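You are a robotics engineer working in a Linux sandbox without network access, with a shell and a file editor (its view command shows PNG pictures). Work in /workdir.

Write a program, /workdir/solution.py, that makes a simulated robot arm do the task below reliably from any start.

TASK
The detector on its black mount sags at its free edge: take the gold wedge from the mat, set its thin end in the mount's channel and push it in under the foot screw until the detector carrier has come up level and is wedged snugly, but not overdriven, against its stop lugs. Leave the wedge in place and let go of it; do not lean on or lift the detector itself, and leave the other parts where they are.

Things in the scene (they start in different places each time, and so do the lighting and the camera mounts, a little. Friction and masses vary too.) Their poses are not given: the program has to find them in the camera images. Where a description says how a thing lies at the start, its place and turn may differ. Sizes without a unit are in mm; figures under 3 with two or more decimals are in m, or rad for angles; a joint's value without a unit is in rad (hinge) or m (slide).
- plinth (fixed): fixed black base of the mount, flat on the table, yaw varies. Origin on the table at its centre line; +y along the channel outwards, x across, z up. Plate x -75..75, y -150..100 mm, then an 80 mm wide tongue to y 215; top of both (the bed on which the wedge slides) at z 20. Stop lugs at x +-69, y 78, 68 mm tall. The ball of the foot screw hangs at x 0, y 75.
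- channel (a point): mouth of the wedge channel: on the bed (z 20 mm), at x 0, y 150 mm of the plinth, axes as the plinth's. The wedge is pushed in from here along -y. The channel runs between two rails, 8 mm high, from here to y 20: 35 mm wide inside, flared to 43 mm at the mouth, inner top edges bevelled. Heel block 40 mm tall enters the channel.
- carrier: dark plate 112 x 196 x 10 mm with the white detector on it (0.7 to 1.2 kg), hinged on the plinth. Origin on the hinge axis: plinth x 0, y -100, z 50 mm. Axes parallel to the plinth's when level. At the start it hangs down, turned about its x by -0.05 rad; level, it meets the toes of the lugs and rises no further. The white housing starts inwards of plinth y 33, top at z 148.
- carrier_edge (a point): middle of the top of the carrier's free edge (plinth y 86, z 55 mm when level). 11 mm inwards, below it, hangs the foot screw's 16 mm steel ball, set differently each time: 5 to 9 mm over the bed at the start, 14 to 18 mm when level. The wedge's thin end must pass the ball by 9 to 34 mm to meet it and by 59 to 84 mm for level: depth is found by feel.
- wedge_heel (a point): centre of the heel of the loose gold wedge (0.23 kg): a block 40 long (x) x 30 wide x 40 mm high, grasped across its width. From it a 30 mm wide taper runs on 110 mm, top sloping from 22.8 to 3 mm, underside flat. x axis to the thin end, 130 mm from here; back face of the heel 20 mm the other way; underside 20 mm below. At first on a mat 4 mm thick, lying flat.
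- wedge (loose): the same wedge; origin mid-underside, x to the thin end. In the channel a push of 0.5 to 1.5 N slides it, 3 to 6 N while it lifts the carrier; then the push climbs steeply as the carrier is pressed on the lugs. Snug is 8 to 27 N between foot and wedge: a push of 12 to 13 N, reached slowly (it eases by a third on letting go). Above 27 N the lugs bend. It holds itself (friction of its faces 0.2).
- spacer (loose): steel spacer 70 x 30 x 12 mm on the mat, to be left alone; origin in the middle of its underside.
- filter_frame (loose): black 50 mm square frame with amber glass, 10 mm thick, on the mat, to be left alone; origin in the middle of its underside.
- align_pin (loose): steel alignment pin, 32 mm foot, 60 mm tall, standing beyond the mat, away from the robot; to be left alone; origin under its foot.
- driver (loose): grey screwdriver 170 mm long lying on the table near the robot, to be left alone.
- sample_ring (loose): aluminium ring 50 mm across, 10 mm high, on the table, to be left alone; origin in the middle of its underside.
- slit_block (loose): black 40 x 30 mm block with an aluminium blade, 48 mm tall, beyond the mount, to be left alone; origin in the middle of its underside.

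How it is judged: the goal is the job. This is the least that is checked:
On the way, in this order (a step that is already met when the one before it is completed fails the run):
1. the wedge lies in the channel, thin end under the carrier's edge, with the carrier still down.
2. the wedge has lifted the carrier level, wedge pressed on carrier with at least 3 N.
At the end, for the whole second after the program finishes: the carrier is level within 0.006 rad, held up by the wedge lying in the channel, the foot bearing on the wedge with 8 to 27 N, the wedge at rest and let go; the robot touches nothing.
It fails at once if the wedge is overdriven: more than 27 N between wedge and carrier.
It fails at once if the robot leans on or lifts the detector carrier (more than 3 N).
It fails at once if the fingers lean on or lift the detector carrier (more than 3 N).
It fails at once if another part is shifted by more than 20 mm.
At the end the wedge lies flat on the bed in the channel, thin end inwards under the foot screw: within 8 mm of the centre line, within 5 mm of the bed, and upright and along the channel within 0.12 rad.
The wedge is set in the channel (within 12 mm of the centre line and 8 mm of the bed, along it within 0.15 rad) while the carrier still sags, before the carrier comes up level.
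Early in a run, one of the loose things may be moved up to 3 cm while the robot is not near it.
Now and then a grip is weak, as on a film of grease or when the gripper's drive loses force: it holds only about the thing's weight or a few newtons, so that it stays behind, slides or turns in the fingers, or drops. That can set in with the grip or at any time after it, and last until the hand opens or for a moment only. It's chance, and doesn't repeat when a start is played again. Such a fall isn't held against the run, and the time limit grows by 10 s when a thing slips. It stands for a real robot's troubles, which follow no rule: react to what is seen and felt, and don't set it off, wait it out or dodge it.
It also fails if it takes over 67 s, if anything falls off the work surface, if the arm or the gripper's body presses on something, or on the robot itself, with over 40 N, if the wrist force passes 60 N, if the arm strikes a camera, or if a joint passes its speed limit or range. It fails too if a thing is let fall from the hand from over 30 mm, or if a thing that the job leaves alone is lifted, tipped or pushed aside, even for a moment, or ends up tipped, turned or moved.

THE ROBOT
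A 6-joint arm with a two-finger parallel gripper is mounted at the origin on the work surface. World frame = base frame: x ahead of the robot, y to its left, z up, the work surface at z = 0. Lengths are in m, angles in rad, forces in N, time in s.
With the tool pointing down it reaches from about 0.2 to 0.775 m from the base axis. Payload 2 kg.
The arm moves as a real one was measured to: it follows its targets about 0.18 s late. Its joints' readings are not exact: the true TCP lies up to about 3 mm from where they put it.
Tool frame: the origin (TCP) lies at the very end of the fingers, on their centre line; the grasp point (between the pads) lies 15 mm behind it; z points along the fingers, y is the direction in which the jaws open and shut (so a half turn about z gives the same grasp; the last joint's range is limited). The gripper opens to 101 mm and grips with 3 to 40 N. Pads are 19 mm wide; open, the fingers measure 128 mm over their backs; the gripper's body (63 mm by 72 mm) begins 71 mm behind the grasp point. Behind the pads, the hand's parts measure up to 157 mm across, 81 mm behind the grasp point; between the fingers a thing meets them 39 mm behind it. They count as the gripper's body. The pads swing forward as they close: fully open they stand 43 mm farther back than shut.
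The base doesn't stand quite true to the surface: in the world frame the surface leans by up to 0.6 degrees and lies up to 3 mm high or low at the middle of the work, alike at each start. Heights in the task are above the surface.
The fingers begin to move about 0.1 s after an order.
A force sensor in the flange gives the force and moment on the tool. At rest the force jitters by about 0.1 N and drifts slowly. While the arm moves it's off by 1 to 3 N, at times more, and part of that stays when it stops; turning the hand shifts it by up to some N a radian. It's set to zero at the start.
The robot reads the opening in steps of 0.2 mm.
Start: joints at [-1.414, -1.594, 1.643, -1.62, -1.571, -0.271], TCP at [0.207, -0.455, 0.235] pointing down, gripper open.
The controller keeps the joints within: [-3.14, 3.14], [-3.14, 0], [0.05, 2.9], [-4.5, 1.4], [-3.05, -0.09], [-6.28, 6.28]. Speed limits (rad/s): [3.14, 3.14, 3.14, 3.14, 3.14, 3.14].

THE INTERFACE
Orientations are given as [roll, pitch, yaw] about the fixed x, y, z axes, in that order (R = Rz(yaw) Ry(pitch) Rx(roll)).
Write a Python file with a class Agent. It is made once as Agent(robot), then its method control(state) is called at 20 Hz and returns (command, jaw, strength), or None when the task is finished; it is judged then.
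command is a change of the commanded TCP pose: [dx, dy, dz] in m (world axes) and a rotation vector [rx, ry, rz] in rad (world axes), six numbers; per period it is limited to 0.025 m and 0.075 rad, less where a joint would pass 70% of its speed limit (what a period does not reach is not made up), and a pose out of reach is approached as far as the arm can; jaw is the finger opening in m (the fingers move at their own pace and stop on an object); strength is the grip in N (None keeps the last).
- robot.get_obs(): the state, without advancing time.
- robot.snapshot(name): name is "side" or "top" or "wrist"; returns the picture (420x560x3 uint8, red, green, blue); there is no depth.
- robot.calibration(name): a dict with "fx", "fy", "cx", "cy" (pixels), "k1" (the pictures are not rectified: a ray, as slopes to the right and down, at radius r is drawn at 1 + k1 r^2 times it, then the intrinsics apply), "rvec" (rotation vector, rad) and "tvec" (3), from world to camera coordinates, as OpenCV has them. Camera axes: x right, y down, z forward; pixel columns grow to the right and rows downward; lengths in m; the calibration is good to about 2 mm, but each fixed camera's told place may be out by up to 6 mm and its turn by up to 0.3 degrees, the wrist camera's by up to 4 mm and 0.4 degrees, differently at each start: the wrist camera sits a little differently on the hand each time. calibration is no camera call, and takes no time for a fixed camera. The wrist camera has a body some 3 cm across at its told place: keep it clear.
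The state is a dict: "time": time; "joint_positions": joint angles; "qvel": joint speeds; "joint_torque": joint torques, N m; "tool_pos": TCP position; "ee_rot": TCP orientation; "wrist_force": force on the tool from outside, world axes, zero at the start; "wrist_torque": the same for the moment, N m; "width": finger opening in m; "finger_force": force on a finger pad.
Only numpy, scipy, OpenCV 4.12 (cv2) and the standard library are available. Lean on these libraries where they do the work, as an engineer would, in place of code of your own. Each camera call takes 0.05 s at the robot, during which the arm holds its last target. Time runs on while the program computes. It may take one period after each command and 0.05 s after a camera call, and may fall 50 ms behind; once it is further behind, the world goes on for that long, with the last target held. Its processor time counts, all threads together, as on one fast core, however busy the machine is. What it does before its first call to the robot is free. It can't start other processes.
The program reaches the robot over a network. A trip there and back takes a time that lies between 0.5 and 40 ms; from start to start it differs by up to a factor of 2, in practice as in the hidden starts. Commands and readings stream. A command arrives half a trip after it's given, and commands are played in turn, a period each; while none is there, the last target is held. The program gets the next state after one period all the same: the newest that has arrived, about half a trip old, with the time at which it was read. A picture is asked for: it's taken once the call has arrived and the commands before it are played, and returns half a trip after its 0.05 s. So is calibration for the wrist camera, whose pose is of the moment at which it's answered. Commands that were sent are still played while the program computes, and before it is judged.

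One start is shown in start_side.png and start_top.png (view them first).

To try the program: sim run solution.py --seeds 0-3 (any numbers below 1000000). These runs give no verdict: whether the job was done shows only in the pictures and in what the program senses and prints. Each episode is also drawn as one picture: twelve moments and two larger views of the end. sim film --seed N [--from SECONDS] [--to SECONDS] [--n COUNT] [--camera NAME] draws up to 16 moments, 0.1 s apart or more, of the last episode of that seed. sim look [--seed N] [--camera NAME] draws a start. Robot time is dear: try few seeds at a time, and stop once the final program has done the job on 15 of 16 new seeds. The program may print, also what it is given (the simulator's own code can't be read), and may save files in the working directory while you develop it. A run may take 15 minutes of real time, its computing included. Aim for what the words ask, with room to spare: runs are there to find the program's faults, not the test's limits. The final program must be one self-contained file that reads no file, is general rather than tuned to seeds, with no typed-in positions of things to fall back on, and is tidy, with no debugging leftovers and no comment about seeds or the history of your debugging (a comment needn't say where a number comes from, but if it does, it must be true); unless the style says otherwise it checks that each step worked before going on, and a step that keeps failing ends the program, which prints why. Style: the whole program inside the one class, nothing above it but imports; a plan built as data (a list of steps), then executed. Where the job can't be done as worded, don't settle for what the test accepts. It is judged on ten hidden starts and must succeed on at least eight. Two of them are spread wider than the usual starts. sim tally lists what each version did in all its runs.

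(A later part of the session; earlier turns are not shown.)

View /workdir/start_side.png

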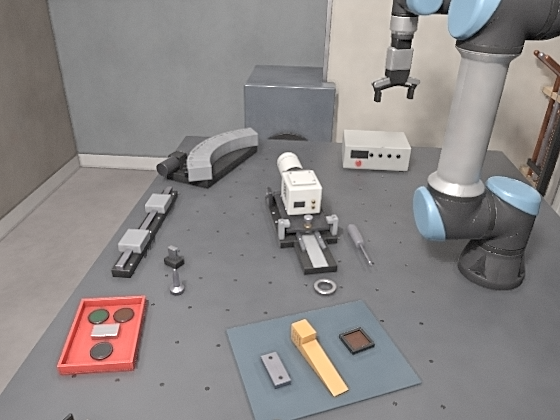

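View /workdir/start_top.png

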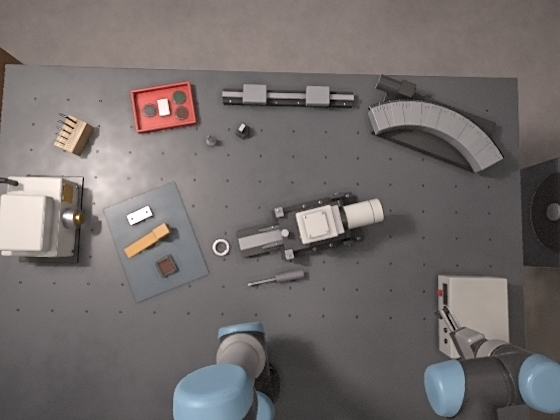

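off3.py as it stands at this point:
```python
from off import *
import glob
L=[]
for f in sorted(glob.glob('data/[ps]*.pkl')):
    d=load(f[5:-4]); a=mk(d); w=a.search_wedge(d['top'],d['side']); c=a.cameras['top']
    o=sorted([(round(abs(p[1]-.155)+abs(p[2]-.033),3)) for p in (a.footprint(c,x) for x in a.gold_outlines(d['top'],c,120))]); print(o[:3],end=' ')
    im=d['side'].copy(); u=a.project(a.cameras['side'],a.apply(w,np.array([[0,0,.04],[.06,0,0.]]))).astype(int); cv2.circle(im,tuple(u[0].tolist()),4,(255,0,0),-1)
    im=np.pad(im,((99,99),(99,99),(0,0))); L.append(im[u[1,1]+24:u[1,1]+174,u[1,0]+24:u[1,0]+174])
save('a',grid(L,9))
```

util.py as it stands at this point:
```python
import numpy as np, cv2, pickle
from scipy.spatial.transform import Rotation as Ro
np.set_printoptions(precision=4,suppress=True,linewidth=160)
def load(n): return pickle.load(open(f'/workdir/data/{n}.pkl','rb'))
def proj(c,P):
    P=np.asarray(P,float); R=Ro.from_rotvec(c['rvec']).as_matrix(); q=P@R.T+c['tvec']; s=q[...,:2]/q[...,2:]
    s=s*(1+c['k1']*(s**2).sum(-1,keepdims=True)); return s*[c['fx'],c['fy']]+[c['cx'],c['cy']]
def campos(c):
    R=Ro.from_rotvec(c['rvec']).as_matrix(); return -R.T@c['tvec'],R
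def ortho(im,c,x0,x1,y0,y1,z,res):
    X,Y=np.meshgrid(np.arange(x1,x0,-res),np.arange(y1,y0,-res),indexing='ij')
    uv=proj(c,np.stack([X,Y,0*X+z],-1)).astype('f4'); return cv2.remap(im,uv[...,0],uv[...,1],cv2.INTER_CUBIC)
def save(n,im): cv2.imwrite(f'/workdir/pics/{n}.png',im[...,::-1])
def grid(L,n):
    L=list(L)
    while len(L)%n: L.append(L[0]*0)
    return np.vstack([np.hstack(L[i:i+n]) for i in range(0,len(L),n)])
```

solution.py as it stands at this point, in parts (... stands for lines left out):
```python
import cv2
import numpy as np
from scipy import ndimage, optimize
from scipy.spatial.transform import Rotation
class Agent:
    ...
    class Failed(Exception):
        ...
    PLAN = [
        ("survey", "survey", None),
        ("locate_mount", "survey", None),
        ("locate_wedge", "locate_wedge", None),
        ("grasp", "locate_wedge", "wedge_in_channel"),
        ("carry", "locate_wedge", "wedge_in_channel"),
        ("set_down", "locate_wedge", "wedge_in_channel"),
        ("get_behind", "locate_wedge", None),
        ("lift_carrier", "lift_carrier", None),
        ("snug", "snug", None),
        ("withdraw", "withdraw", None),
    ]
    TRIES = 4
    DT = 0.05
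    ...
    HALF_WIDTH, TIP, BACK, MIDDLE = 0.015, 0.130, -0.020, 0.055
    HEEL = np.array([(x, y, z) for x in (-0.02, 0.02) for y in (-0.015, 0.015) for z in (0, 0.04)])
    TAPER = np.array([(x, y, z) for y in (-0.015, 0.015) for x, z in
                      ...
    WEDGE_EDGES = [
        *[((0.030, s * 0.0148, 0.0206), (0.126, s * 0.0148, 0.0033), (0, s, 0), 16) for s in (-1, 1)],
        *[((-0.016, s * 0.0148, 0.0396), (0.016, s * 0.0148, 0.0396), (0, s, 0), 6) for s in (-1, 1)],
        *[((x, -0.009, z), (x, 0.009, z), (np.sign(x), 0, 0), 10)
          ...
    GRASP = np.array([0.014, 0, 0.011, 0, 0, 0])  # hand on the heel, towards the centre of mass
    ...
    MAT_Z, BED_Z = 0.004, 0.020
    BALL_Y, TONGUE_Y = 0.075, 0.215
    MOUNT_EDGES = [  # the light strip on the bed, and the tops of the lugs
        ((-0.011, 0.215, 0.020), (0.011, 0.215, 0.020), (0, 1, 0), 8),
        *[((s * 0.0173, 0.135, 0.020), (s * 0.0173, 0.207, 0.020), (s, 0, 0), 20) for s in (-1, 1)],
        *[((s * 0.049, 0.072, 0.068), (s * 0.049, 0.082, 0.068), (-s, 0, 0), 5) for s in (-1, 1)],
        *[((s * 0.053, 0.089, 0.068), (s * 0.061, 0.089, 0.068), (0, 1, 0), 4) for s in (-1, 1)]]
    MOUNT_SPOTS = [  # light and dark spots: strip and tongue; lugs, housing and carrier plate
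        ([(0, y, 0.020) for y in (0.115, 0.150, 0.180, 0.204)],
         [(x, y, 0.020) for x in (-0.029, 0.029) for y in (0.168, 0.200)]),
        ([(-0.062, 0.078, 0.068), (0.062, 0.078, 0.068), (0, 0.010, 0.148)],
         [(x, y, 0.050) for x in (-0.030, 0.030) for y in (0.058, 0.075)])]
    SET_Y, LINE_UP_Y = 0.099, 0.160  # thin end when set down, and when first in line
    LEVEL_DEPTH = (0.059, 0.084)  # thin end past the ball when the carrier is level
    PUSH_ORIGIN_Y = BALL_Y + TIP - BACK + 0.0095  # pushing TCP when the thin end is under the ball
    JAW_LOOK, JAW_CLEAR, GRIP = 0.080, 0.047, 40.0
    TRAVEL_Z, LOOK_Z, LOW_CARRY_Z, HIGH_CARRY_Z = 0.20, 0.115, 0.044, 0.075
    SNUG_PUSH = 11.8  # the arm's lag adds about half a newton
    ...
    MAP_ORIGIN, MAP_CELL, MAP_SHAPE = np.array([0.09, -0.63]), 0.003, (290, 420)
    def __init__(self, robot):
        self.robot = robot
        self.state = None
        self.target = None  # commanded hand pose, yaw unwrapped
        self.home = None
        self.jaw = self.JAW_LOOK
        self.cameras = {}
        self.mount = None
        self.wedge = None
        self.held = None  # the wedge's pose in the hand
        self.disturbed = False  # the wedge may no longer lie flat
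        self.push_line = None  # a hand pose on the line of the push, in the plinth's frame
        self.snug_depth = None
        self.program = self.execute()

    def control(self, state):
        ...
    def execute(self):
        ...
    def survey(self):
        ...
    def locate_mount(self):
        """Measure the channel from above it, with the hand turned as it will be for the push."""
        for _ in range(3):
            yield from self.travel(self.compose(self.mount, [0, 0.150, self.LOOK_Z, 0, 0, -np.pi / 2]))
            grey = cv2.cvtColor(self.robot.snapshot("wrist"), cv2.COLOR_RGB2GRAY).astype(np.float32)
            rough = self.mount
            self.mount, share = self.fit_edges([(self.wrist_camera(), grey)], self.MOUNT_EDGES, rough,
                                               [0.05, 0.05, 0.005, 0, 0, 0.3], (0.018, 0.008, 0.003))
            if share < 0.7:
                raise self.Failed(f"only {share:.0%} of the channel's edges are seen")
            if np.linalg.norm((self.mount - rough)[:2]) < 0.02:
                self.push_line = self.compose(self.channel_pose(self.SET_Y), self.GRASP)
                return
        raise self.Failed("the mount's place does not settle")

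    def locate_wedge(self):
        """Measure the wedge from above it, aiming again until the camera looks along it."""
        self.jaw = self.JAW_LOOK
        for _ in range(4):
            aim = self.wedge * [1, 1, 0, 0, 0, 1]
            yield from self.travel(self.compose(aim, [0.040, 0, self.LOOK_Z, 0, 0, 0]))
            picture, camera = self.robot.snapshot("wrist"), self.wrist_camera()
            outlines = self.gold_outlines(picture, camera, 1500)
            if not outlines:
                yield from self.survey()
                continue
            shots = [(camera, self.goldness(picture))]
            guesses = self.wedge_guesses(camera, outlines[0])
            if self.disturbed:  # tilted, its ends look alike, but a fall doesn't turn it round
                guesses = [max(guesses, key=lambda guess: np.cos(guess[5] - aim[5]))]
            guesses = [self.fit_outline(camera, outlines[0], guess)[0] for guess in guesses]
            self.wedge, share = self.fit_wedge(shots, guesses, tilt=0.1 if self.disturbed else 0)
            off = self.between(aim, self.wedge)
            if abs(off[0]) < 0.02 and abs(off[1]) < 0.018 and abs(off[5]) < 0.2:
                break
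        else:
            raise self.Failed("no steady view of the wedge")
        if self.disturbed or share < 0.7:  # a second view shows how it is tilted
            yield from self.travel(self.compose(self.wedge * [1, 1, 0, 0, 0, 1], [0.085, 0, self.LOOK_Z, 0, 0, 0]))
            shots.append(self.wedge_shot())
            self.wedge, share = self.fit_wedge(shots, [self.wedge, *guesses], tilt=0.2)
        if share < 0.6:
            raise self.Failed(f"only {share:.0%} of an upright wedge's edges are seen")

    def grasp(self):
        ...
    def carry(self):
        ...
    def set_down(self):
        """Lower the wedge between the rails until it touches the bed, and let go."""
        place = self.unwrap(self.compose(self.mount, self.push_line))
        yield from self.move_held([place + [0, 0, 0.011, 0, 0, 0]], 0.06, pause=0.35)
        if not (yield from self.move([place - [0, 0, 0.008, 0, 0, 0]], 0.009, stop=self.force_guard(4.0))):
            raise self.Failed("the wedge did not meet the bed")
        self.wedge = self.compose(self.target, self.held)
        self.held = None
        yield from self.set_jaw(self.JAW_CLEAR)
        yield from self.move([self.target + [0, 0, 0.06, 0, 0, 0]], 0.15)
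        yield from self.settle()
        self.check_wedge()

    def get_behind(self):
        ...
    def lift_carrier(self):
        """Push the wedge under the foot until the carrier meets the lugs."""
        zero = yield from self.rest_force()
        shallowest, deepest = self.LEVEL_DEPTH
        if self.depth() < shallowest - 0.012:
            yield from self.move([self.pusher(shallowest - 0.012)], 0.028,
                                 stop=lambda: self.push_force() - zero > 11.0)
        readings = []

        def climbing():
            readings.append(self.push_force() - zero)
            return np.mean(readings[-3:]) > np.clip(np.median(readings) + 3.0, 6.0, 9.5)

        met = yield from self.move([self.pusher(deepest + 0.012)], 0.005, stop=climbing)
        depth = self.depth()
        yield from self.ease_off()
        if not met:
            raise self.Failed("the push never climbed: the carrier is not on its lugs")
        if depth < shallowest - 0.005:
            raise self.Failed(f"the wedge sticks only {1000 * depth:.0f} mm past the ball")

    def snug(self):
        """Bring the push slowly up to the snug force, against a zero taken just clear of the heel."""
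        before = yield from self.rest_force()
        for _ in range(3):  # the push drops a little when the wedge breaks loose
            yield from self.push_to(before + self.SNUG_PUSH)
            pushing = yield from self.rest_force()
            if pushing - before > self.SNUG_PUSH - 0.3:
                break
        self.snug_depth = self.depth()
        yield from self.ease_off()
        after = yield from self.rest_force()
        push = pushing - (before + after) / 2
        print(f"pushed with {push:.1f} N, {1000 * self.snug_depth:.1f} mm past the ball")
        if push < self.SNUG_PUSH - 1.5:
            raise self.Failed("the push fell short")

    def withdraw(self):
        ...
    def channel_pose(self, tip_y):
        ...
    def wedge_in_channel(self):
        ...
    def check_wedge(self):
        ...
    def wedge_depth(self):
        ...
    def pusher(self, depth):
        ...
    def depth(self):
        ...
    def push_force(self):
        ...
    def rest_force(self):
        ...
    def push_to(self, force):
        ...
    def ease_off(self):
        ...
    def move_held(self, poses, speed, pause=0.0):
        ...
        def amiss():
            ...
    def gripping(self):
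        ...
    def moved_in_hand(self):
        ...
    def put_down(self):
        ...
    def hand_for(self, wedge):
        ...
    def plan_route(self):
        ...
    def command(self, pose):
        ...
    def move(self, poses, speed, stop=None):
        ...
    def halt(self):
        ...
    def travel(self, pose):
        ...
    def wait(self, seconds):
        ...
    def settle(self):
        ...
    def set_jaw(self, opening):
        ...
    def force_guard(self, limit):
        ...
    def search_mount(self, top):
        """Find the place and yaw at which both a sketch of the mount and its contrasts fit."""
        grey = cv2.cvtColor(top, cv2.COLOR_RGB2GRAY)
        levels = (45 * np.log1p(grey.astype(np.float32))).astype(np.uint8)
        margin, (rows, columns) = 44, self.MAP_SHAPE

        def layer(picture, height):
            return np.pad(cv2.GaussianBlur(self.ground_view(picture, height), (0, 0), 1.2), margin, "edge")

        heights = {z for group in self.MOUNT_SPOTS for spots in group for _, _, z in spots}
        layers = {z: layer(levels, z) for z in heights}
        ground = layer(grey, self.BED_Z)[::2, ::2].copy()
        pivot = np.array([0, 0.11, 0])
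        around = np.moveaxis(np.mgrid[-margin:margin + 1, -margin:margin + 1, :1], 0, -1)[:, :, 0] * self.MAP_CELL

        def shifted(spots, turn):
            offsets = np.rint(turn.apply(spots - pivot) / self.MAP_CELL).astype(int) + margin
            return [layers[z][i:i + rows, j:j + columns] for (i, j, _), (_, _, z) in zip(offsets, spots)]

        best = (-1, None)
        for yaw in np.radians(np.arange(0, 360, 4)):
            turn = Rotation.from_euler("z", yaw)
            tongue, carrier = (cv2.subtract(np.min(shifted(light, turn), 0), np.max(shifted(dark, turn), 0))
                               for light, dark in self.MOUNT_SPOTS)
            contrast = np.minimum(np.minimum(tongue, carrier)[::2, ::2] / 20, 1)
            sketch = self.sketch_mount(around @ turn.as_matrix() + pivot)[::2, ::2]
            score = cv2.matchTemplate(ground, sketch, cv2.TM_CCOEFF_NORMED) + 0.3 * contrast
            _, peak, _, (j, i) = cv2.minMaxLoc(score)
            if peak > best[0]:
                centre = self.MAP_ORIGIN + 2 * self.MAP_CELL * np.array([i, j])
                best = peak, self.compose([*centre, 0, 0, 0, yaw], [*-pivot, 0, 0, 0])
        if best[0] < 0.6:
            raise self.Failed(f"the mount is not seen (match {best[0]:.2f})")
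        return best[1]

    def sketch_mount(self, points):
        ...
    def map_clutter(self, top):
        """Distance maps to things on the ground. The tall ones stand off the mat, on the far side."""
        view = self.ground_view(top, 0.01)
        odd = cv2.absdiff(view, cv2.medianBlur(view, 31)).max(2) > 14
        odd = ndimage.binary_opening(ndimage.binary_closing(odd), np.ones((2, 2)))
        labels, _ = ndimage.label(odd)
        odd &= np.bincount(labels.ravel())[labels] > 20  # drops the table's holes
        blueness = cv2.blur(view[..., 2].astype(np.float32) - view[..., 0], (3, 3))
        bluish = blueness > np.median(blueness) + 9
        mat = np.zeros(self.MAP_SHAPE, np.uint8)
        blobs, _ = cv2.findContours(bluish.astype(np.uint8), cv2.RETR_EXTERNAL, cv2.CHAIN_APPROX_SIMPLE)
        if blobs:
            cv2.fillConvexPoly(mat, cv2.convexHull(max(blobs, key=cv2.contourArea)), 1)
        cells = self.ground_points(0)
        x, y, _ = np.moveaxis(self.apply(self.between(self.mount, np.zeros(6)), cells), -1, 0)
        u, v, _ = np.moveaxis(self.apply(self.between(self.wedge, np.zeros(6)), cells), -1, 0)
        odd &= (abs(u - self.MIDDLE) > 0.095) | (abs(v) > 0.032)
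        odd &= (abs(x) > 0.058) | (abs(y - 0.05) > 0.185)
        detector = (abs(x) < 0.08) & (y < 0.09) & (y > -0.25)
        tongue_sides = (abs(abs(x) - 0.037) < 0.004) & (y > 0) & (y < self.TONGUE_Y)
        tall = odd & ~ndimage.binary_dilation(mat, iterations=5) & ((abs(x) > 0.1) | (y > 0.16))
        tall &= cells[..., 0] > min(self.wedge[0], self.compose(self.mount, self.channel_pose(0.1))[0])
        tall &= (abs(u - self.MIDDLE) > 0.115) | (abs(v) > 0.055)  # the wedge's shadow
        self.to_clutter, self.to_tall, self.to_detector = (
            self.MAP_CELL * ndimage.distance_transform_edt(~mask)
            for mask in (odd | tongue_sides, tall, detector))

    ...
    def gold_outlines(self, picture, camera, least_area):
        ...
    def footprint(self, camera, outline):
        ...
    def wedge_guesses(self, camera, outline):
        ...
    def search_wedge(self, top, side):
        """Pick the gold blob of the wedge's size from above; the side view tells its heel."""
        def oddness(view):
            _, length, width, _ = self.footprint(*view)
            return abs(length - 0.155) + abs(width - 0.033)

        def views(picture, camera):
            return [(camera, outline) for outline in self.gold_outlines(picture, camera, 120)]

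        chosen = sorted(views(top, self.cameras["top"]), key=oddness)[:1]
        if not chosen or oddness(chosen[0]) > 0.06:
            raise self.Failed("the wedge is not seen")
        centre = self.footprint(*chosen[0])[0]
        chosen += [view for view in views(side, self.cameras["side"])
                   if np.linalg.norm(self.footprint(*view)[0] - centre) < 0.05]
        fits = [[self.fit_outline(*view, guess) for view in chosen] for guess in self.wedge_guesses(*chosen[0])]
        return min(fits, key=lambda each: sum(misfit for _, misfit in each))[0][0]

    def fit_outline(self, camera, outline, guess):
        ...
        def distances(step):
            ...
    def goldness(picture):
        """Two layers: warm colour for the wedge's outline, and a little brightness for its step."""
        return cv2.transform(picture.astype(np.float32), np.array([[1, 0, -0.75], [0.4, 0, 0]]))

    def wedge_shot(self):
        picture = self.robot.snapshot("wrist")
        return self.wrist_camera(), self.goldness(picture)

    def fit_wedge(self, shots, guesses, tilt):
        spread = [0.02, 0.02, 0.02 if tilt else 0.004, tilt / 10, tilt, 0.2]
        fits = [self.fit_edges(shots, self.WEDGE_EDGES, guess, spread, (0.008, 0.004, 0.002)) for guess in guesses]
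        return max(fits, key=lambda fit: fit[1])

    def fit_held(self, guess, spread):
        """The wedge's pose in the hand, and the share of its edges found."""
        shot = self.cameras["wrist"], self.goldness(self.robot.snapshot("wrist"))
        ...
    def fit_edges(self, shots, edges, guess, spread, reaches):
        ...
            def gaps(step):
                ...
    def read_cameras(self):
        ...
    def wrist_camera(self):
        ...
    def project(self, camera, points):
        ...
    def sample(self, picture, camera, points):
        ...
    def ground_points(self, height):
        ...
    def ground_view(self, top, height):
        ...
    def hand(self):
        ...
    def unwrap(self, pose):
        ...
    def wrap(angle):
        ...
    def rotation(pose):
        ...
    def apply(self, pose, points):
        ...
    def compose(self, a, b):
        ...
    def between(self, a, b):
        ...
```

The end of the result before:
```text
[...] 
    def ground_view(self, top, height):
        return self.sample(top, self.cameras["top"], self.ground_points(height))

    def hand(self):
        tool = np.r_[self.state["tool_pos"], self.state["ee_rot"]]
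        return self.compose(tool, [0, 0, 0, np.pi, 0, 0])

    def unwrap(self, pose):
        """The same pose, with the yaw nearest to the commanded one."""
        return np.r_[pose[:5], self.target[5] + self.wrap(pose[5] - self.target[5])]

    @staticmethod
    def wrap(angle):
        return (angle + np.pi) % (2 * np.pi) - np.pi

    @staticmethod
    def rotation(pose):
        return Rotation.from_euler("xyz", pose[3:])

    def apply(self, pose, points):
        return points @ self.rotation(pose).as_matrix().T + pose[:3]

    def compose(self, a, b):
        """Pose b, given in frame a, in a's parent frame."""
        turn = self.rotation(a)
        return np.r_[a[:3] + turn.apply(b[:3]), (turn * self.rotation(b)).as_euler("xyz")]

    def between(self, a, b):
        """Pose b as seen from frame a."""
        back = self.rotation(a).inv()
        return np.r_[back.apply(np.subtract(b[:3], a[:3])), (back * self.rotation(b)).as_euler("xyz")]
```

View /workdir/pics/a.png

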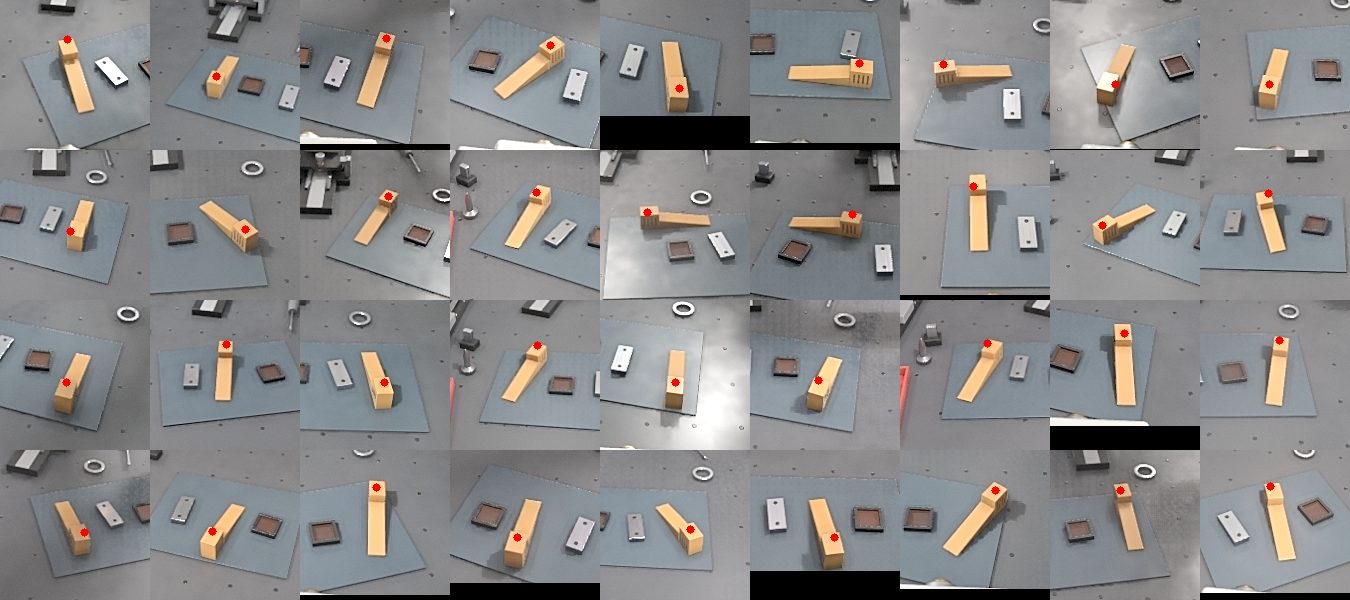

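```bash
cd /workdir; python3 - <<'E'
s=open('solution.py').read()
def rep(a,b):
    global s
    assert s.count(a)==1,a
    s=s.replace(a,b)
def cut(a,b,new):
    global s
    i=s.index(a); j=s.index(b,i); s=s[:i]+new+s[j:]
cut("        for _ in range(3):\n            yield from self.travel(self.compose(self.mount","    def locate_wedge",'''        for aside in (0, 0, 0.03, -0.03):  # looking from aside moves any glare
            above = self.compose(self.mount, [aside, 0.150, self.LOOK_Z, 0, 0, -np.pi / 2])
            yield from self.travel(above)
            grey = cv2.cvtColor(self.robot.snapshot("wrist"), cv2.COLOR_RGB2GRAY).astype(np.float32)
            fit, share = self.fit_edges([(self.wrist_camera(), grey)], self.MOUNT_EDGES, self.mount,
                                        [0.05, 0.05, 0.005, 0, 0, 0.3], (0.018, 0.008, 0.003))
            if share < 0.7:
                continue
            shift, self.mount = np.linalg.norm((fit - self.mount)[:2]), fit
            if shift < 0.02:
                self.push_line = self.compose(self.channel_pose(self.SET_Y), self.GRASP)
                return
        raise self.Failed("no clear view of the channel's edges")

''')
rep('''            yield from self.travel(self.compose(self.wedge * [1, 1, 0, 0, 0, 1], [0.085, 0, self.LOOK_Z, 0, 0, 0]))
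''','''            yield from self.travel(self.compose(aim, [0.085, 0, self.LOOK_Z, 0, 0, 0]))
''')
rep('''        if not (yield from self.move([place - [0, 0, 0.008, 0, 0, 0]], 0.009, stop=self.force_guard(4.0))):
            raise self.Failed("the wedge did not meet the bed")
''','''        yield from self.move([place - [0, 0, 0.008, 0, 0, 0]], 0.009, stop=self.force_guard(4.0))
''')
rep("until it touches the bed, and let go.","until it touches the bed, let go, and see how it lies.")
rep("if depth < shallowest - 0.005:","if depth < shallowest - 0.015:")
rep('''        around = np.moveaxis(np.mgrid[-margin:margin + 1, -margin:margin + 1, :1], 0, -1)[:, :, 0] * self.MAP_CELL
''','''        span = self.MAP_CELL * np.arange(-margin, margin + 1)
        around = np.dstack(np.meshgrid(span, span, 0, indexing="ij"))
''')
rep('''            _, length, width, _ = self.footprint(*view)
            return abs(length - 0.155) + abs(width - 0.033)
''','''            centre, length, width, _ = self.footprint(*view)
            out_of_reach = max(np.linalg.norm(centre) - 0.8, 0)
            return abs(length - 0.155) + abs(width - 0.033) + out_of_reach
''')
rep('''        fits = [[self.fit_outline(*view, guess) for view in chosen] for guess in self.wedge_guesses(*chosen[0])]
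''','''        guesses = self.wedge_guesses(*chosen[0])
        fits = [[self.fit_outline(*view, guess) for view in chosen] for guess in guesses]
''')
rep('''        fits = [self.fit_edges(shots, self.WEDGE_EDGES, guess, spread, (0.008, 0.004, 0.002)) for guess in guesses]
''','''        reaches = (0.008, 0.004, 0.002)
        fits = [self.fit_edges(shots, self.WEDGE_EDGES, guess, spread, reaches) for guess in guesses]
''')
rep('''    def fit_wedge(self, shots, guesses, tilt):
''','''    def fit_wedge(self, shots, guesses, tilt):
        """The best edge fit among the guesses, for a wedge that may be pitched by about `tilt`."""
''')
rep("        self.snug_depth = None\n","        self.snug_depth = None\n        self.to_clutter = self.to_tall = self.to_detector = None  # distance maps\n")
rep('''        odd &= (abs(u - self.MIDDLE) > 0.095) | (abs(v) > 0.032)
        odd &= (abs(x) > 0.058) | (abs(y - 0.05) > 0.185)
''','''        odd &= (abs(u - self.MIDDLE) > 0.095) | (abs(v) > 0.032)  # not the wedge itself
        odd &= (abs(x) > 0.058) | (abs(y - 0.05) > 0.185)  # nor the channel
''')
rep("# the wedge's shadow","# not the wedge's shadow")
open('solution.py','w').write(s)
E
python3 off3.py | cut -c1-300; echo; sed -n 283,480p solution.py; sim run solution.py --seeds 200-207
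```

```text
[0.011, 0.101, 0.108] [0.014, 0.099, 0.1] [0.009, 0.031, 0.101] [0.011, 0.101, 0.105] [0.02, 0.097, 0.107] [0.018, 0.099, 0.101] [0.025, 0.099, 0.106] [0.023, 0.066, 0.102] [0.02, 0.1, 0.103] [0.016, 0.097, 0.1] [0.018, 0.066, 0.101] [0.008, 0.099, 0.107] [0.012, 0.034, 0.091] [0.017, 0.099, 0.107] 

    def channel_pose(self, tip_y):
        """The wedge lying in the channel with its thin end at `tip_y`, in the plinth's frame."""
        return np.array([0, tip_y + self.TIP, self.BED_Z, 0, 0, -np.pi / 2])

    def wedge_in_channel(self):
        heel = self.between(self.mount, self.wedge)
        tip = self.compose(heel, [self.TIP, 0, 0, 0, 0, 0])
        return (self.held is None and tip[1] < self.SET_Y + 0.013 and heel[1] > tip[1]
                and all(abs(end[0]) < 0.005 and abs(end[2] - self.BED_Z) < 0.007 for end in (heel, tip)))

    def check_wedge(self):
        self.wedge[2:5] = self.mount[2] + self.BED_Z, 0, 0
        self.wedge, share = self.fit_edges([self.wedge_shot()], self.WEDGE_EDGES, self.wedge,
                                           [0.01, 0.01, 0.002, 0, 0, 0.1], (0.008, 0.004, 0.002))
        if share < 0.45 or not self.wedge_in_channel():
            raise self.Failed("the wedge doesn't lie in the channel")

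    def wedge_depth(self):
        """How far the thin end is past the ball, as last seen."""
        return self.BALL_Y + self.TIP - self.between(self.mount, self.wedge)[1]

    def pusher(self, depth):
        """The pose at which the shut fingers have pushed the thin end this far past the ball."""
        pose = self.push_line.copy()
        pose[1] = self.PUSH_ORIGIN_Y - depth
        return self.unwrap(self.compose(self.mount, pose))

    def depth(self):
        return self.PUSH_ORIGIN_Y - self.between(self.mount, self.target)[1]

    def push_force(self):
        return self.state["wrist_force"] @ self.rotation(self.mount).apply([0, 1, 0])

    def rest_force(self):
        yield from self.wait(0.3)
        readings = []
        for _ in range(6):
            yield self.command(self.target)
            readings.append(self.push_force())
        return np.mean(readings)

    def push_to(self, force):
        """Push, slowing down as the reading nears `force`."""
        readings = []
        while self.depth() < self.LEVEL_DEPTH[1] + 0.014:
            readings.append(self.push_force())
            short = force - np.mean(readings[-3:])
            if short <= 0:
                return
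            yield self.command(self.pusher(self.depth() + np.clip(0.0005 * short, 0.0005, 0.002) * self.DT))

    def ease_off(self):
        yield from self.move([self.pusher(self.depth() - 0.0035)], 0.006)

    # ---------------------------------------------------------------- handling

    def move_held(self, poses, speed, pause=0.0):
        """Move with the wedge, watching the opening, the force and the wrist picture."""
        periods, lift = 0, self.state["wrist_force"][2]

        def amiss():
            nonlocal periods
            periods += 1
            return (not self.gripping() or self.state["wrist_force"][2] - lift > 8.0
                    or periods % 5 == 0 and self.moved_in_hand())

        stopped = yield from self.move(poses, speed, stop=amiss)
        if not stopped:
            yield from self.wait(pause)
        if stopped or self.moved_in_hand():
            raise self.Failed("the wedge slipped in the fingers or met something")

    def gripping(self):
        return self.state["width"] > 2 * self.HALF_WIDTH - 0.004

    def moved_in_hand(self):
        """Whether the wedge has sunk or tipped by more than the light on its bevels can feign."""
        seen, share = self.fit_held(self.held, [0, 0, 0.004, 0, 0.05, 0])
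        ends = np.array([[0, 0, 0], [self.TIP, 0, 0]])
        heel, tip = np.linalg.norm(self.apply(seen, ends) - self.apply(self.held, ends), axis=1)
        return share < 0.5 or heel > 0.008 or tip > 0.016

    def put_down(self):
        """After a slip: lower whatever is still in the fingers onto the ground, open and rise."""
        self.wedge, self.held = self.compose(self.target, self.held), None
        if self.gripping():
            yield from self.wait(0.2)
            ground, touched = self.target - [0, 0, self.wedge[2], 0, 0, 0], self.force_guard(9.0)
            yield from self.move([ground], 0.02, stop=lambda: touched() or not self.gripping())
        if self.gripping():
            yield from self.set_jaw(self.JAW_CLEAR)
        self.jaw = self.JAW_CLEAR
        yield from self.move([self.target + [0, 0, 0.05, 0, 0, 0]], 0.15)

    def hand_for(self, wedge):
        """The hand pose that holds the wedge at the given pose, keeping that pose's winding."""
        hand = self.compose(wedge, self.between(self.held, np.zeros(6)))
        hand[5] = wedge[5] + self.wrap(hand[5] - wedge[5])
        return hand

    def plan_route(self):
        """Choose a via point and a way to turn that keep the wedge from passing over things.

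        Returns the route as the wedge's (x, y, yaw), and the height at which to carry it.
        """
        start = self.compose(self.target, self.held)
        goal = self.compose(self.mount, self.channel_pose(self.LINE_UP_Y))
        ends = [self.compose(pose, [self.MIDDLE, 0, 0, 0, 0, 0])[:2] for pose in (start, goal)]
        yaw = self.target[5] + self.held[5]
        turn = self.wrap(goal[5] - yaw)
        last_joint = self.state["joint_positions"][5]
        turns = [t for t in (turn, turn - np.sign(turn) * 2 * np.pi)
                 if abs(t) < 4.3 and abs(last_joint - t) < 5.4] or [turn]
        offsets = np.arange(-0.15, 0.16, 0.025)
        routes = np.array([
            [(*ends[0], yaw), (*via, yaw + a * t), (*via, yaw + b * t), (*ends[1], yaw + t)]
            for via in np.mean(ends, 0) + np.stack(np.meshgrid(offsets, offsets), -1).reshape(-1, 2)
            if 0.36 < np.hypot(*via) < 0.68
            for t in turns for a, b in ((0, 0), (0, 0.5), (0, 1), (0.5, 0.5), (0.5, 1), (1, 1))])
        legs = np.diff(routes, axis=1)
        seconds = np.maximum(np.hypot(legs[..., 0], legs[..., 1]) / 0.25, abs(legs[..., 2]) / 1.3)
        poses = routes[:, :-1, None] + legs[:, :, None] * np.linspace(0.1, 1, 8)[:, None]
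        heading = np.stack([np.cos(poses[..., 2]), np.sin(poses[..., 2])], -1)
        points = poses[..., None, :2] + heading[..., None, :] * np.linspace(-0.07, 0.07, 5)[:, None]
        cells = np.clip(((points - self.MAP_ORIGIN) / self.MAP_CELL).astype(int), 0,
                        np.array(self.MAP_SHAPE) - 1)
        cells = cells[..., 0], cells[..., 1]
        to_tall = self.to_tall[cells].min(-1)
        clearance = np.minimum(self.to_clutter[cells].min(-1) - 0.02, to_tall - 0.055)
        exposure = np.exp(-np.maximum(clearance, 0) / 0.012).mean(-1)
        intrusion = np.maximum(0.035 - self.to_detector[cells].min((1, 2, 3)), 0)
        cost = (seconds * (exposure + 0.09)).sum(-1) + 1000 * intrusion
        best = np.argmin(cost)
        route = routes[best]
        route[:, :2] -= self.MIDDLE * np.stack([np.cos(route[:, 2]), np.sin(route[:, 2])], -1)
        return route, self.LOW_CARRY_Z if to_tall[best].min() > 0.065 else self.HIGH_CARRY_Z

    # ---------------------------------------------------------------- motion

    def command(self, pose):
        turn = self.rotation(pose) * self.rotation(self.target).inv()
        change = np.r_[pose[:3] - self.target[:3], turn.as_rotvec()]
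        self.target = np.array(pose)
        return change, self.jaw, self.GRIP

    def move(self, poses, speed, stop=None):
        """Go through the poses with rounded corners. Returns True if `stop` ended the move."""
        knots = np.array([self.target, *poses])
        legs = np.diff(knots, axis=0)
        seconds = np.maximum(np.linalg.norm(legs[:, :3], axis=1) / speed,
                             np.linalg.norm(legs[:, 3:], axis=1) / 1.3)
        times = np.r_[0, np.cumsum(seconds + 1e-6)]
        ramp = int(np.clip(speed / 0.04, 1, 7))
        ticks = self.DT * np.arange(2 - ramp, np.ceil(times[-1] / self.DT) + ramp)
        path = [np.convolve(np.interp(ticks, times, column), np.ones(ramp) / ramp, "valid")
                for column in knots.T]
        for pose in np.transpose(path):
            yield self.command(pose)
            if stop is not None and stop():
                yield from self.halt()
                return True
        return False

    def halt(self):
        """Take back the lead that the target has on the arm, but never by going down."""
        lead = self.wrap(self.hand() - self.target)
        lead[2] = max(lead[2], 0)
        parts = int(max(np.linalg.norm(lead[:3]) / 0.018, np.linalg.norm(lead[3:]) / 0.06)) + 1
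        for _ in range(parts):
            yield self.command(self.target + lead / parts)

    def travel(self, pose):
        """Move the empty hand to a pose, going over the detector if the way passes near it."""
        pose = np.array(pose)
        bearing = np.arctan2(pose[1], pose[0])
        pose[5] = bearing + self.wrap(pose[5] - bearing)  # keeps the last joint mid-range
        if abs(pose[5] - self.target[5]) > 2 * np.pi - 0.6:
            pose = self.unwrap(pose)
        line = [self.between(self.mount, p) for p in np.linspace(self.target, pose, 8)]
        near = any(abs(p[0]) < 0.16 and p[1] < 0.12 for p in line)
        height = max(self.TRAVEL_Z if near else 0, pose[2])
        up, over = self.target.copy(), pose.copy()
        up[2], over[2] = max(height, up[2]), height
        yield from self.move([up, over, pose], 0.35)
        yield from self.settle()
        self.target += self.wrap(self.hand() - self.target)

    def wait(self, seconds):
        for _ in range(round(seconds / self.DT)):
            yield self.command(self.target)

    def settle(self):
        yield from self.wait(0.2)
        for _ in range(20):
            if np.abs(self.state["qvel"]).max() < 0.008:
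                return
            yield self.command(self.target)

seed 200: ran (37.32 s, 0.17 s of it while the program computed)
  peaks (forces smoothed over 0.04 s; joint_speed as a share of its limit): {'wrist_N': 11.39, 'joint_speed': 0.42}
  printed:
    pushed with 11.8 N, 65.3 mm past the ball
    36.0 s: done
seed 201: ran (40.89 s, 0.19 s of it while the program computed)
  peaks (forces smoothed over 0.04 s; joint_speed as a share of its limit): {'wrist_N': 14.22, 'joint_speed': 0.38}
  printed:
    pushed with 12.7 N, 81.7 mm past the ball
    39.5 s: done
seed 202: ran (45.25 s, 0.18 s of it while the program computed)
  peaks (forces smoothed over 0.04 s; joint_speed as a share of its limit): {'wrist_N': 13.22, 'joint_speed': 0.29}
  printed:
    9.3 s: carry failed: the wedge slipped in the fingers or met something
    pushed with 12.6 N, 85.7 mm past the ball
    43.9 s: done
seed 203: ran (36.63 s, 0.19 s of it while the program computed)
  peaks (forces smoothed over 0.04 s; joint_speed as a share of its limit): {'wrist_N': 10.96, 'joint_speed': 0.47}
  printed:
    pushed with 12.4 N, 64.4 mm past the ball
    35.3 s: done
seed 204: ran (34.87 s, 0.14 s of it while the program computed)
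  peaks (forces smoothed over 0.04 s; joint_speed as a share of its limit): {'wrist_N': 12.86, 'joint_speed': 0.38}
  printed:
    pushed with 12.8 N, 66.0 mm past the ball
    33.5 s: done
seed 205: ran (39.73 s, 0.22 s of it while the program computed)
  peaks (forces smoothed over 0.04 s; joint_speed as a share of its limit): {'wrist_N': 11.8, 'joint_speed': 0.4}
  printed:
    pushed with 11.9 N, 71.6 mm past the ball
    38.4 s: done
seed 206: ran (37.66 s, 0.22 s of it while the program computed)
  peaks (forces smoothed over 0.04 s; joint_speed as a share of its limit): {'wrist_N': 13.64, 'joint_speed': 0.44}
  printed:
    pushed with 12.4 N, 64.2 mm past the ball
    36.3 s: done
seed 207: ran (34.25 s, 0.18 s of it while the program computed)
  peaks (forces smoothed over 0.04 s; joint_speed as a share of its limit): {'wrist_N': 12.12, 'joint_speed': 0.32}
  printed:
    pushed with 12.0 N, 72.1 mm past the ball
    32.9 s: done
seed 200 drawn, picture: /workdir/pics/film_66_200.png
seed 201 drawn, picture: /workdir/pics/film_66_201.png
seed 202 drawn, picture: /workdir/pics/film_66_202.png
seed 203 drawn, picture: /workdir/pics/film_66_203.png
seed 204 drawn, picture: /workdir/pics/film_66_204.png
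seed 205 drawn, picture: /workdir/pics/film_66_205.png
seed 206 drawn, picture: /workdir/pics/film_66_206.png
seed 207 drawn, picture: /workdir/pics/film_66_207.png
8 run
```

```bash
cd /workdir; sim run solution.py --seeds 208-215 | grep -v drawn; python3 -c "
from util import *
import glob
L=[]
for s in range(200,216):
    im=cv2.imread(sorted(glob.glob(f'pics/film_*_{s}.png'))[-1])[...,::-1]
    a=im[65:225,20:220]; b=im[515:675,920:1120]; w=cv2.resize(im[675:995,170:410],(240,320))
    L.append(np.hstack([np.vstack([a,b]),w])); cv2.putText(L[-1],str(s),(205,310),0,.7,(255,255,0),2)
save('a',grid(L,4))"
```

View /workdir/pics/a.png

```text
seed 208: ran (40.83 s, 0.17 s of it while the program computed)
  peaks (forces smoothed over 0.04 s; joint_speed as a share of its limit): {'wrist_N': 13.21, 'joint_speed': 0.4}
  printed:
    pushed with 12.5 N, 78.8 mm past the ball
    39.5 s: done
seed 209: ran (36.29 s, 0.17 s of it while the program computed)
  peaks (forces smoothed over 0.04 s; joint_speed as a share of its limit): {'wrist_N': 12.77, 'joint_speed': 0.36}
  printed:
    pushed with 12.4 N, 69.4 mm past the ball
    34.9 s: done
seed 210: ran (33.71 s, 0.23 s of it while the program computed)
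  peaks (forces smoothed over 0.04 s; joint_speed as a share of its limit): {'wrist_N': 12.21, 'joint_speed': 0.49}
  printed:
    pushed with 11.9 N, 64.8 mm past the ball
    32.4 s: done
seed 211: ran (36.13 s, 0.21 s of it while the program computed)
  peaks (forces smoothed over 0.04 s; joint_speed as a share of its limit): {'wrist_N': 14.4, 'joint_speed': 0.41}
  printed:
    pushed with 12.7 N, 61.6 mm past the ball
    34.8 s: done
seed 212: ran (41.76 s, 0.2 s of it while the program computed)
  peaks (forces smoothed over 0.04 s; joint_speed as a share of its limit): {'wrist_N': 14.47, 'joint_speed': 0.47}
  printed:
    pushed with 12.5 N, 87.2 mm past the ball
    40.4 s: done
seed 213: ran (39.17 s, 0.12 s of it while the program computed)
  peaks (forces smoothed over 0.04 s; joint_speed as a share of its limit): {'wrist_N': 12.97, 'joint_speed': 0.4}
  printed:
    pushed with 12.5 N, 67.4 mm past the ball
    37.8 s: done
seed 214: ran (36.32 s, 0.14 s of it while the program computed)
  peaks (forces smoothed over 0.04 s; joint_speed as a share of its limit): {'wrist_N': 14.18, 'joint_speed': 0.31}
  printed:
    pushed with 12.7 N, 68.9 mm past the ball
    35.0 s: done
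seed 215: ran (38.11 s, 0.16 s of it while the program computed)
  peaks (forces smoothed over 0.04 s; joint_speed as a share of its limit): {'wrist_N': 13.16, 'joint_speed': 0.45}
  printed:
    pushed with 12.3 N, 68.7 mm past the ball
    36.8 s: done
8 run
```

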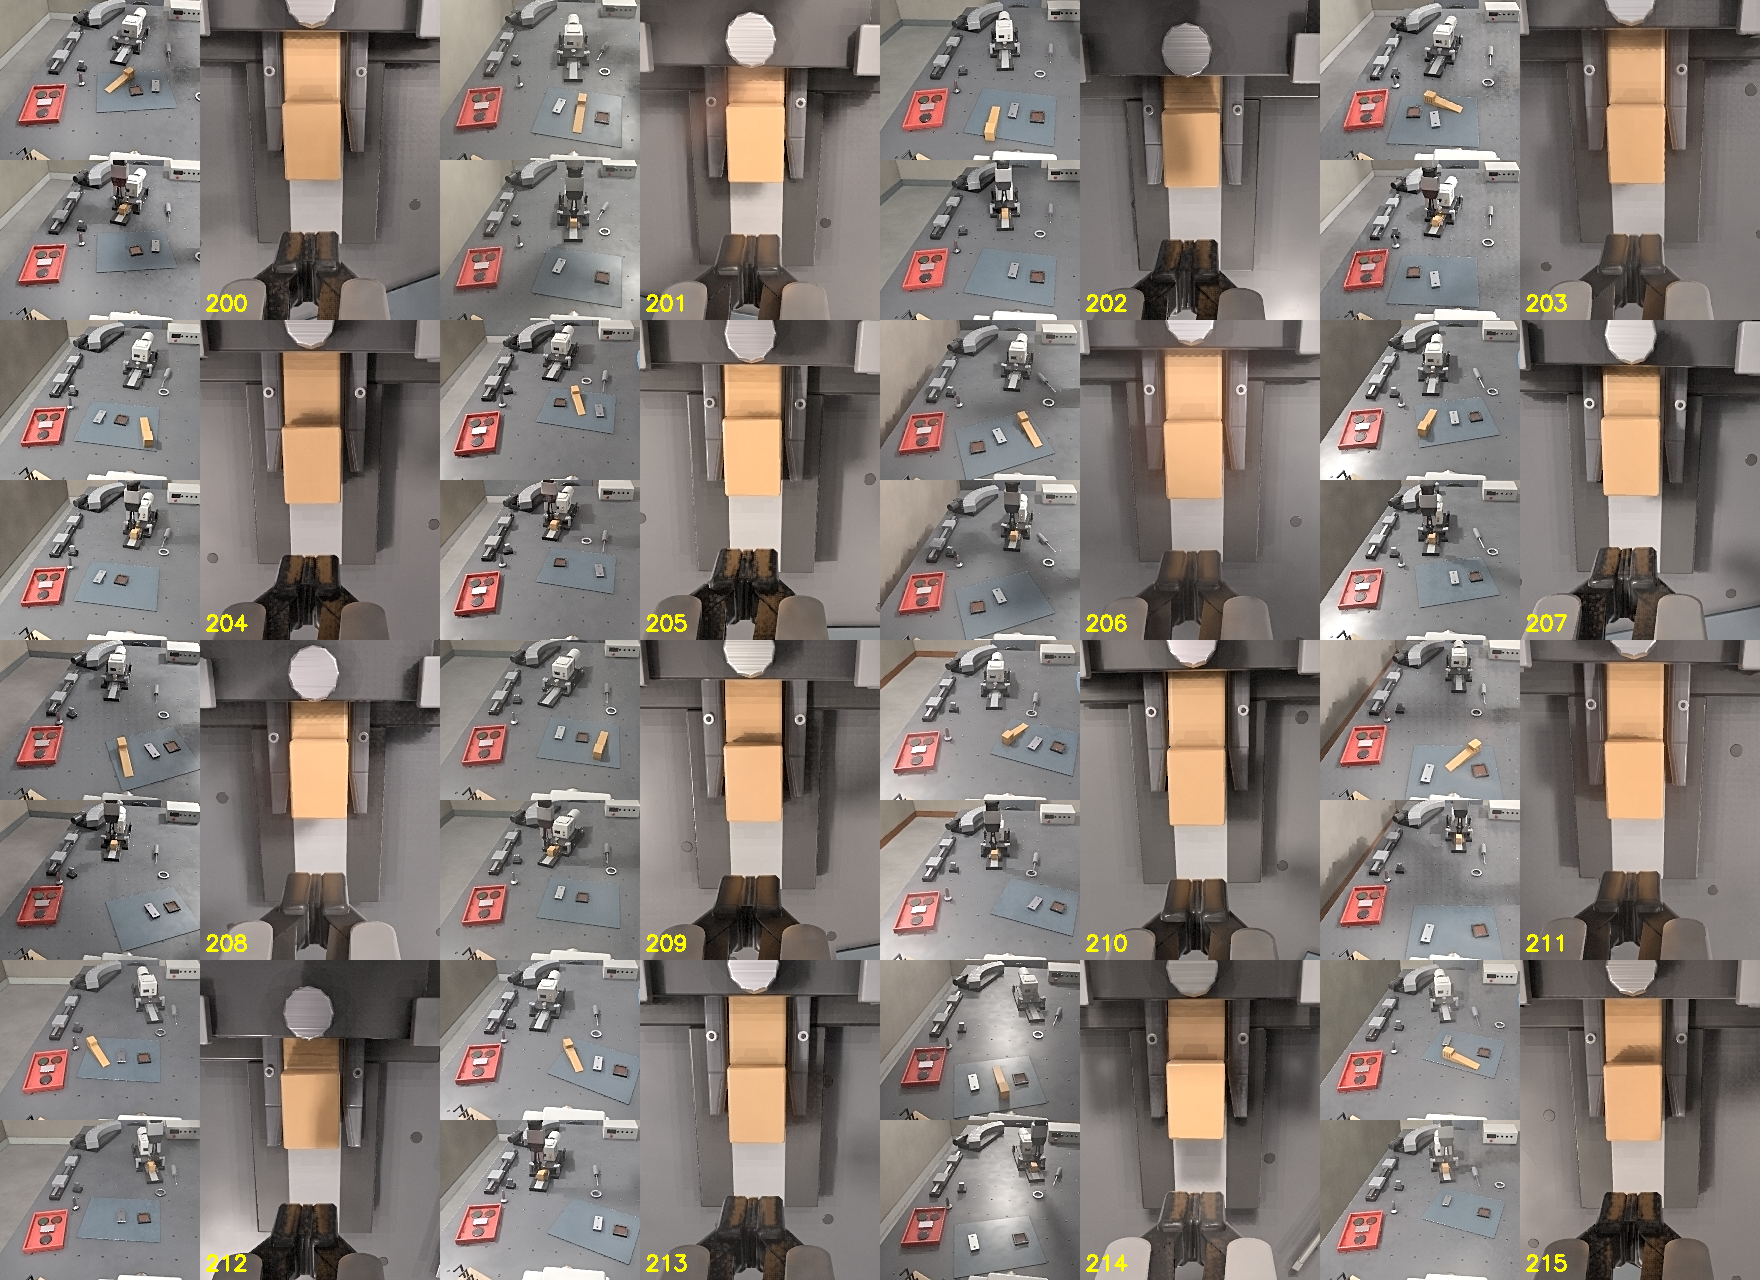

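```bash
cd /workdir; sim film --seed 202 --from 8.2 --to 11.5 --n 12 --camera wrist; sim tally; cp $(ls -t pics/part_*_202.png | head -1) pics/b.png; grep -nE "seed|open\(|pickle" solution.py; head -7 solution.py; rm -f dbg.py probe.py inj.py m.py mkdbg.py off*.py ov.py pl*.py t2.py util.py; rm -rf data __pycache__; ls
```

View /workdir/pics/b.png

```text
picture: /workdir/pics/part_2_202.png
version 1, probe.py: 12 runs, on seeds 0-11; peak wrist force 0 N, highest fall 0 mm, largest shift of a thing to be left alone 0 mm
version 2, probe.py: 1 runs, on seeds 0; peak wrist force 1 N, highest fall 0 mm, largest shift of a thing to be left alone 0 mm
version 3, dbg.py: 1 runs, on seeds 0; peak wrist force 14 N, highest fall 0 mm, largest shift of a thing to be left alone 0 mm
version 4, dbg.py: 5 runs, on seeds 1-5; peak wrist force 59 N, highest fall 5 mm, largest shift of a thing to be left alone 4 mm
version 5, dbg.py: 4 runs, on seeds 1-4; peak wrist force 14 N, highest fall 0 mm, largest shift of a thing to be left alone 0 mm
version 6, dbg.py: 4 runs, on seeds 6-9; peak wrist force 61 N, highest fall 27 mm, largest shift of a thing to be left alone 0 mm
version 7, dbg.py: 4 runs, on seeds 10-13; peak wrist force 14 N, highest fall 0 mm, largest shift of a thing to be left alone 0 mm
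version 8, dbg.py: 3 runs, on seeds 14-16; peak wrist force 31 N, highest fall 0 mm, largest shift of a thing to be left alone 0 mm
version 9, probe.py: 24 runs, on seeds 100-123; peak wrist force 0 N, highest fall 0 mm, largest shift of a thing to be left alone 0 mm
version 10, solution.py as it stands: 16 runs, on seeds 200-215; peak wrist force 14 N, highest fall 0 mm, largest shift of a thing to be left alone 0 mm
import cv2
import numpy as np
from scipy import ndimage, optimize
from scipy.spatial.transform import Rotation


class Agent:
pics
solution.py
start_side.png
start_top.png
```

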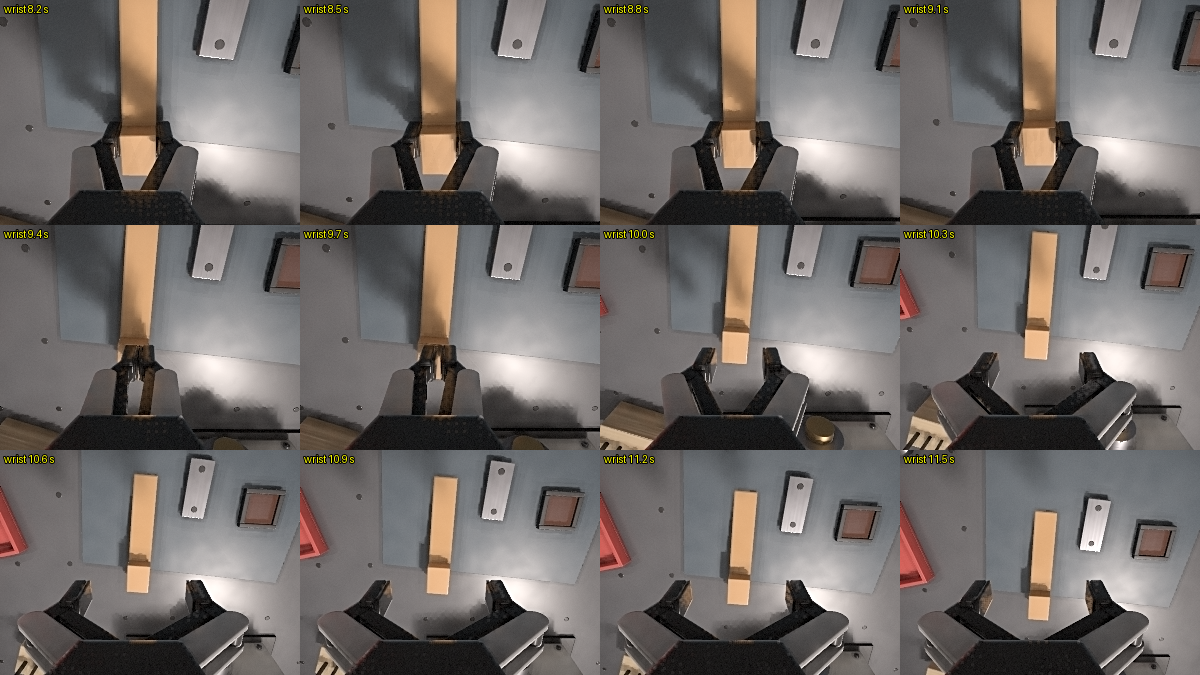

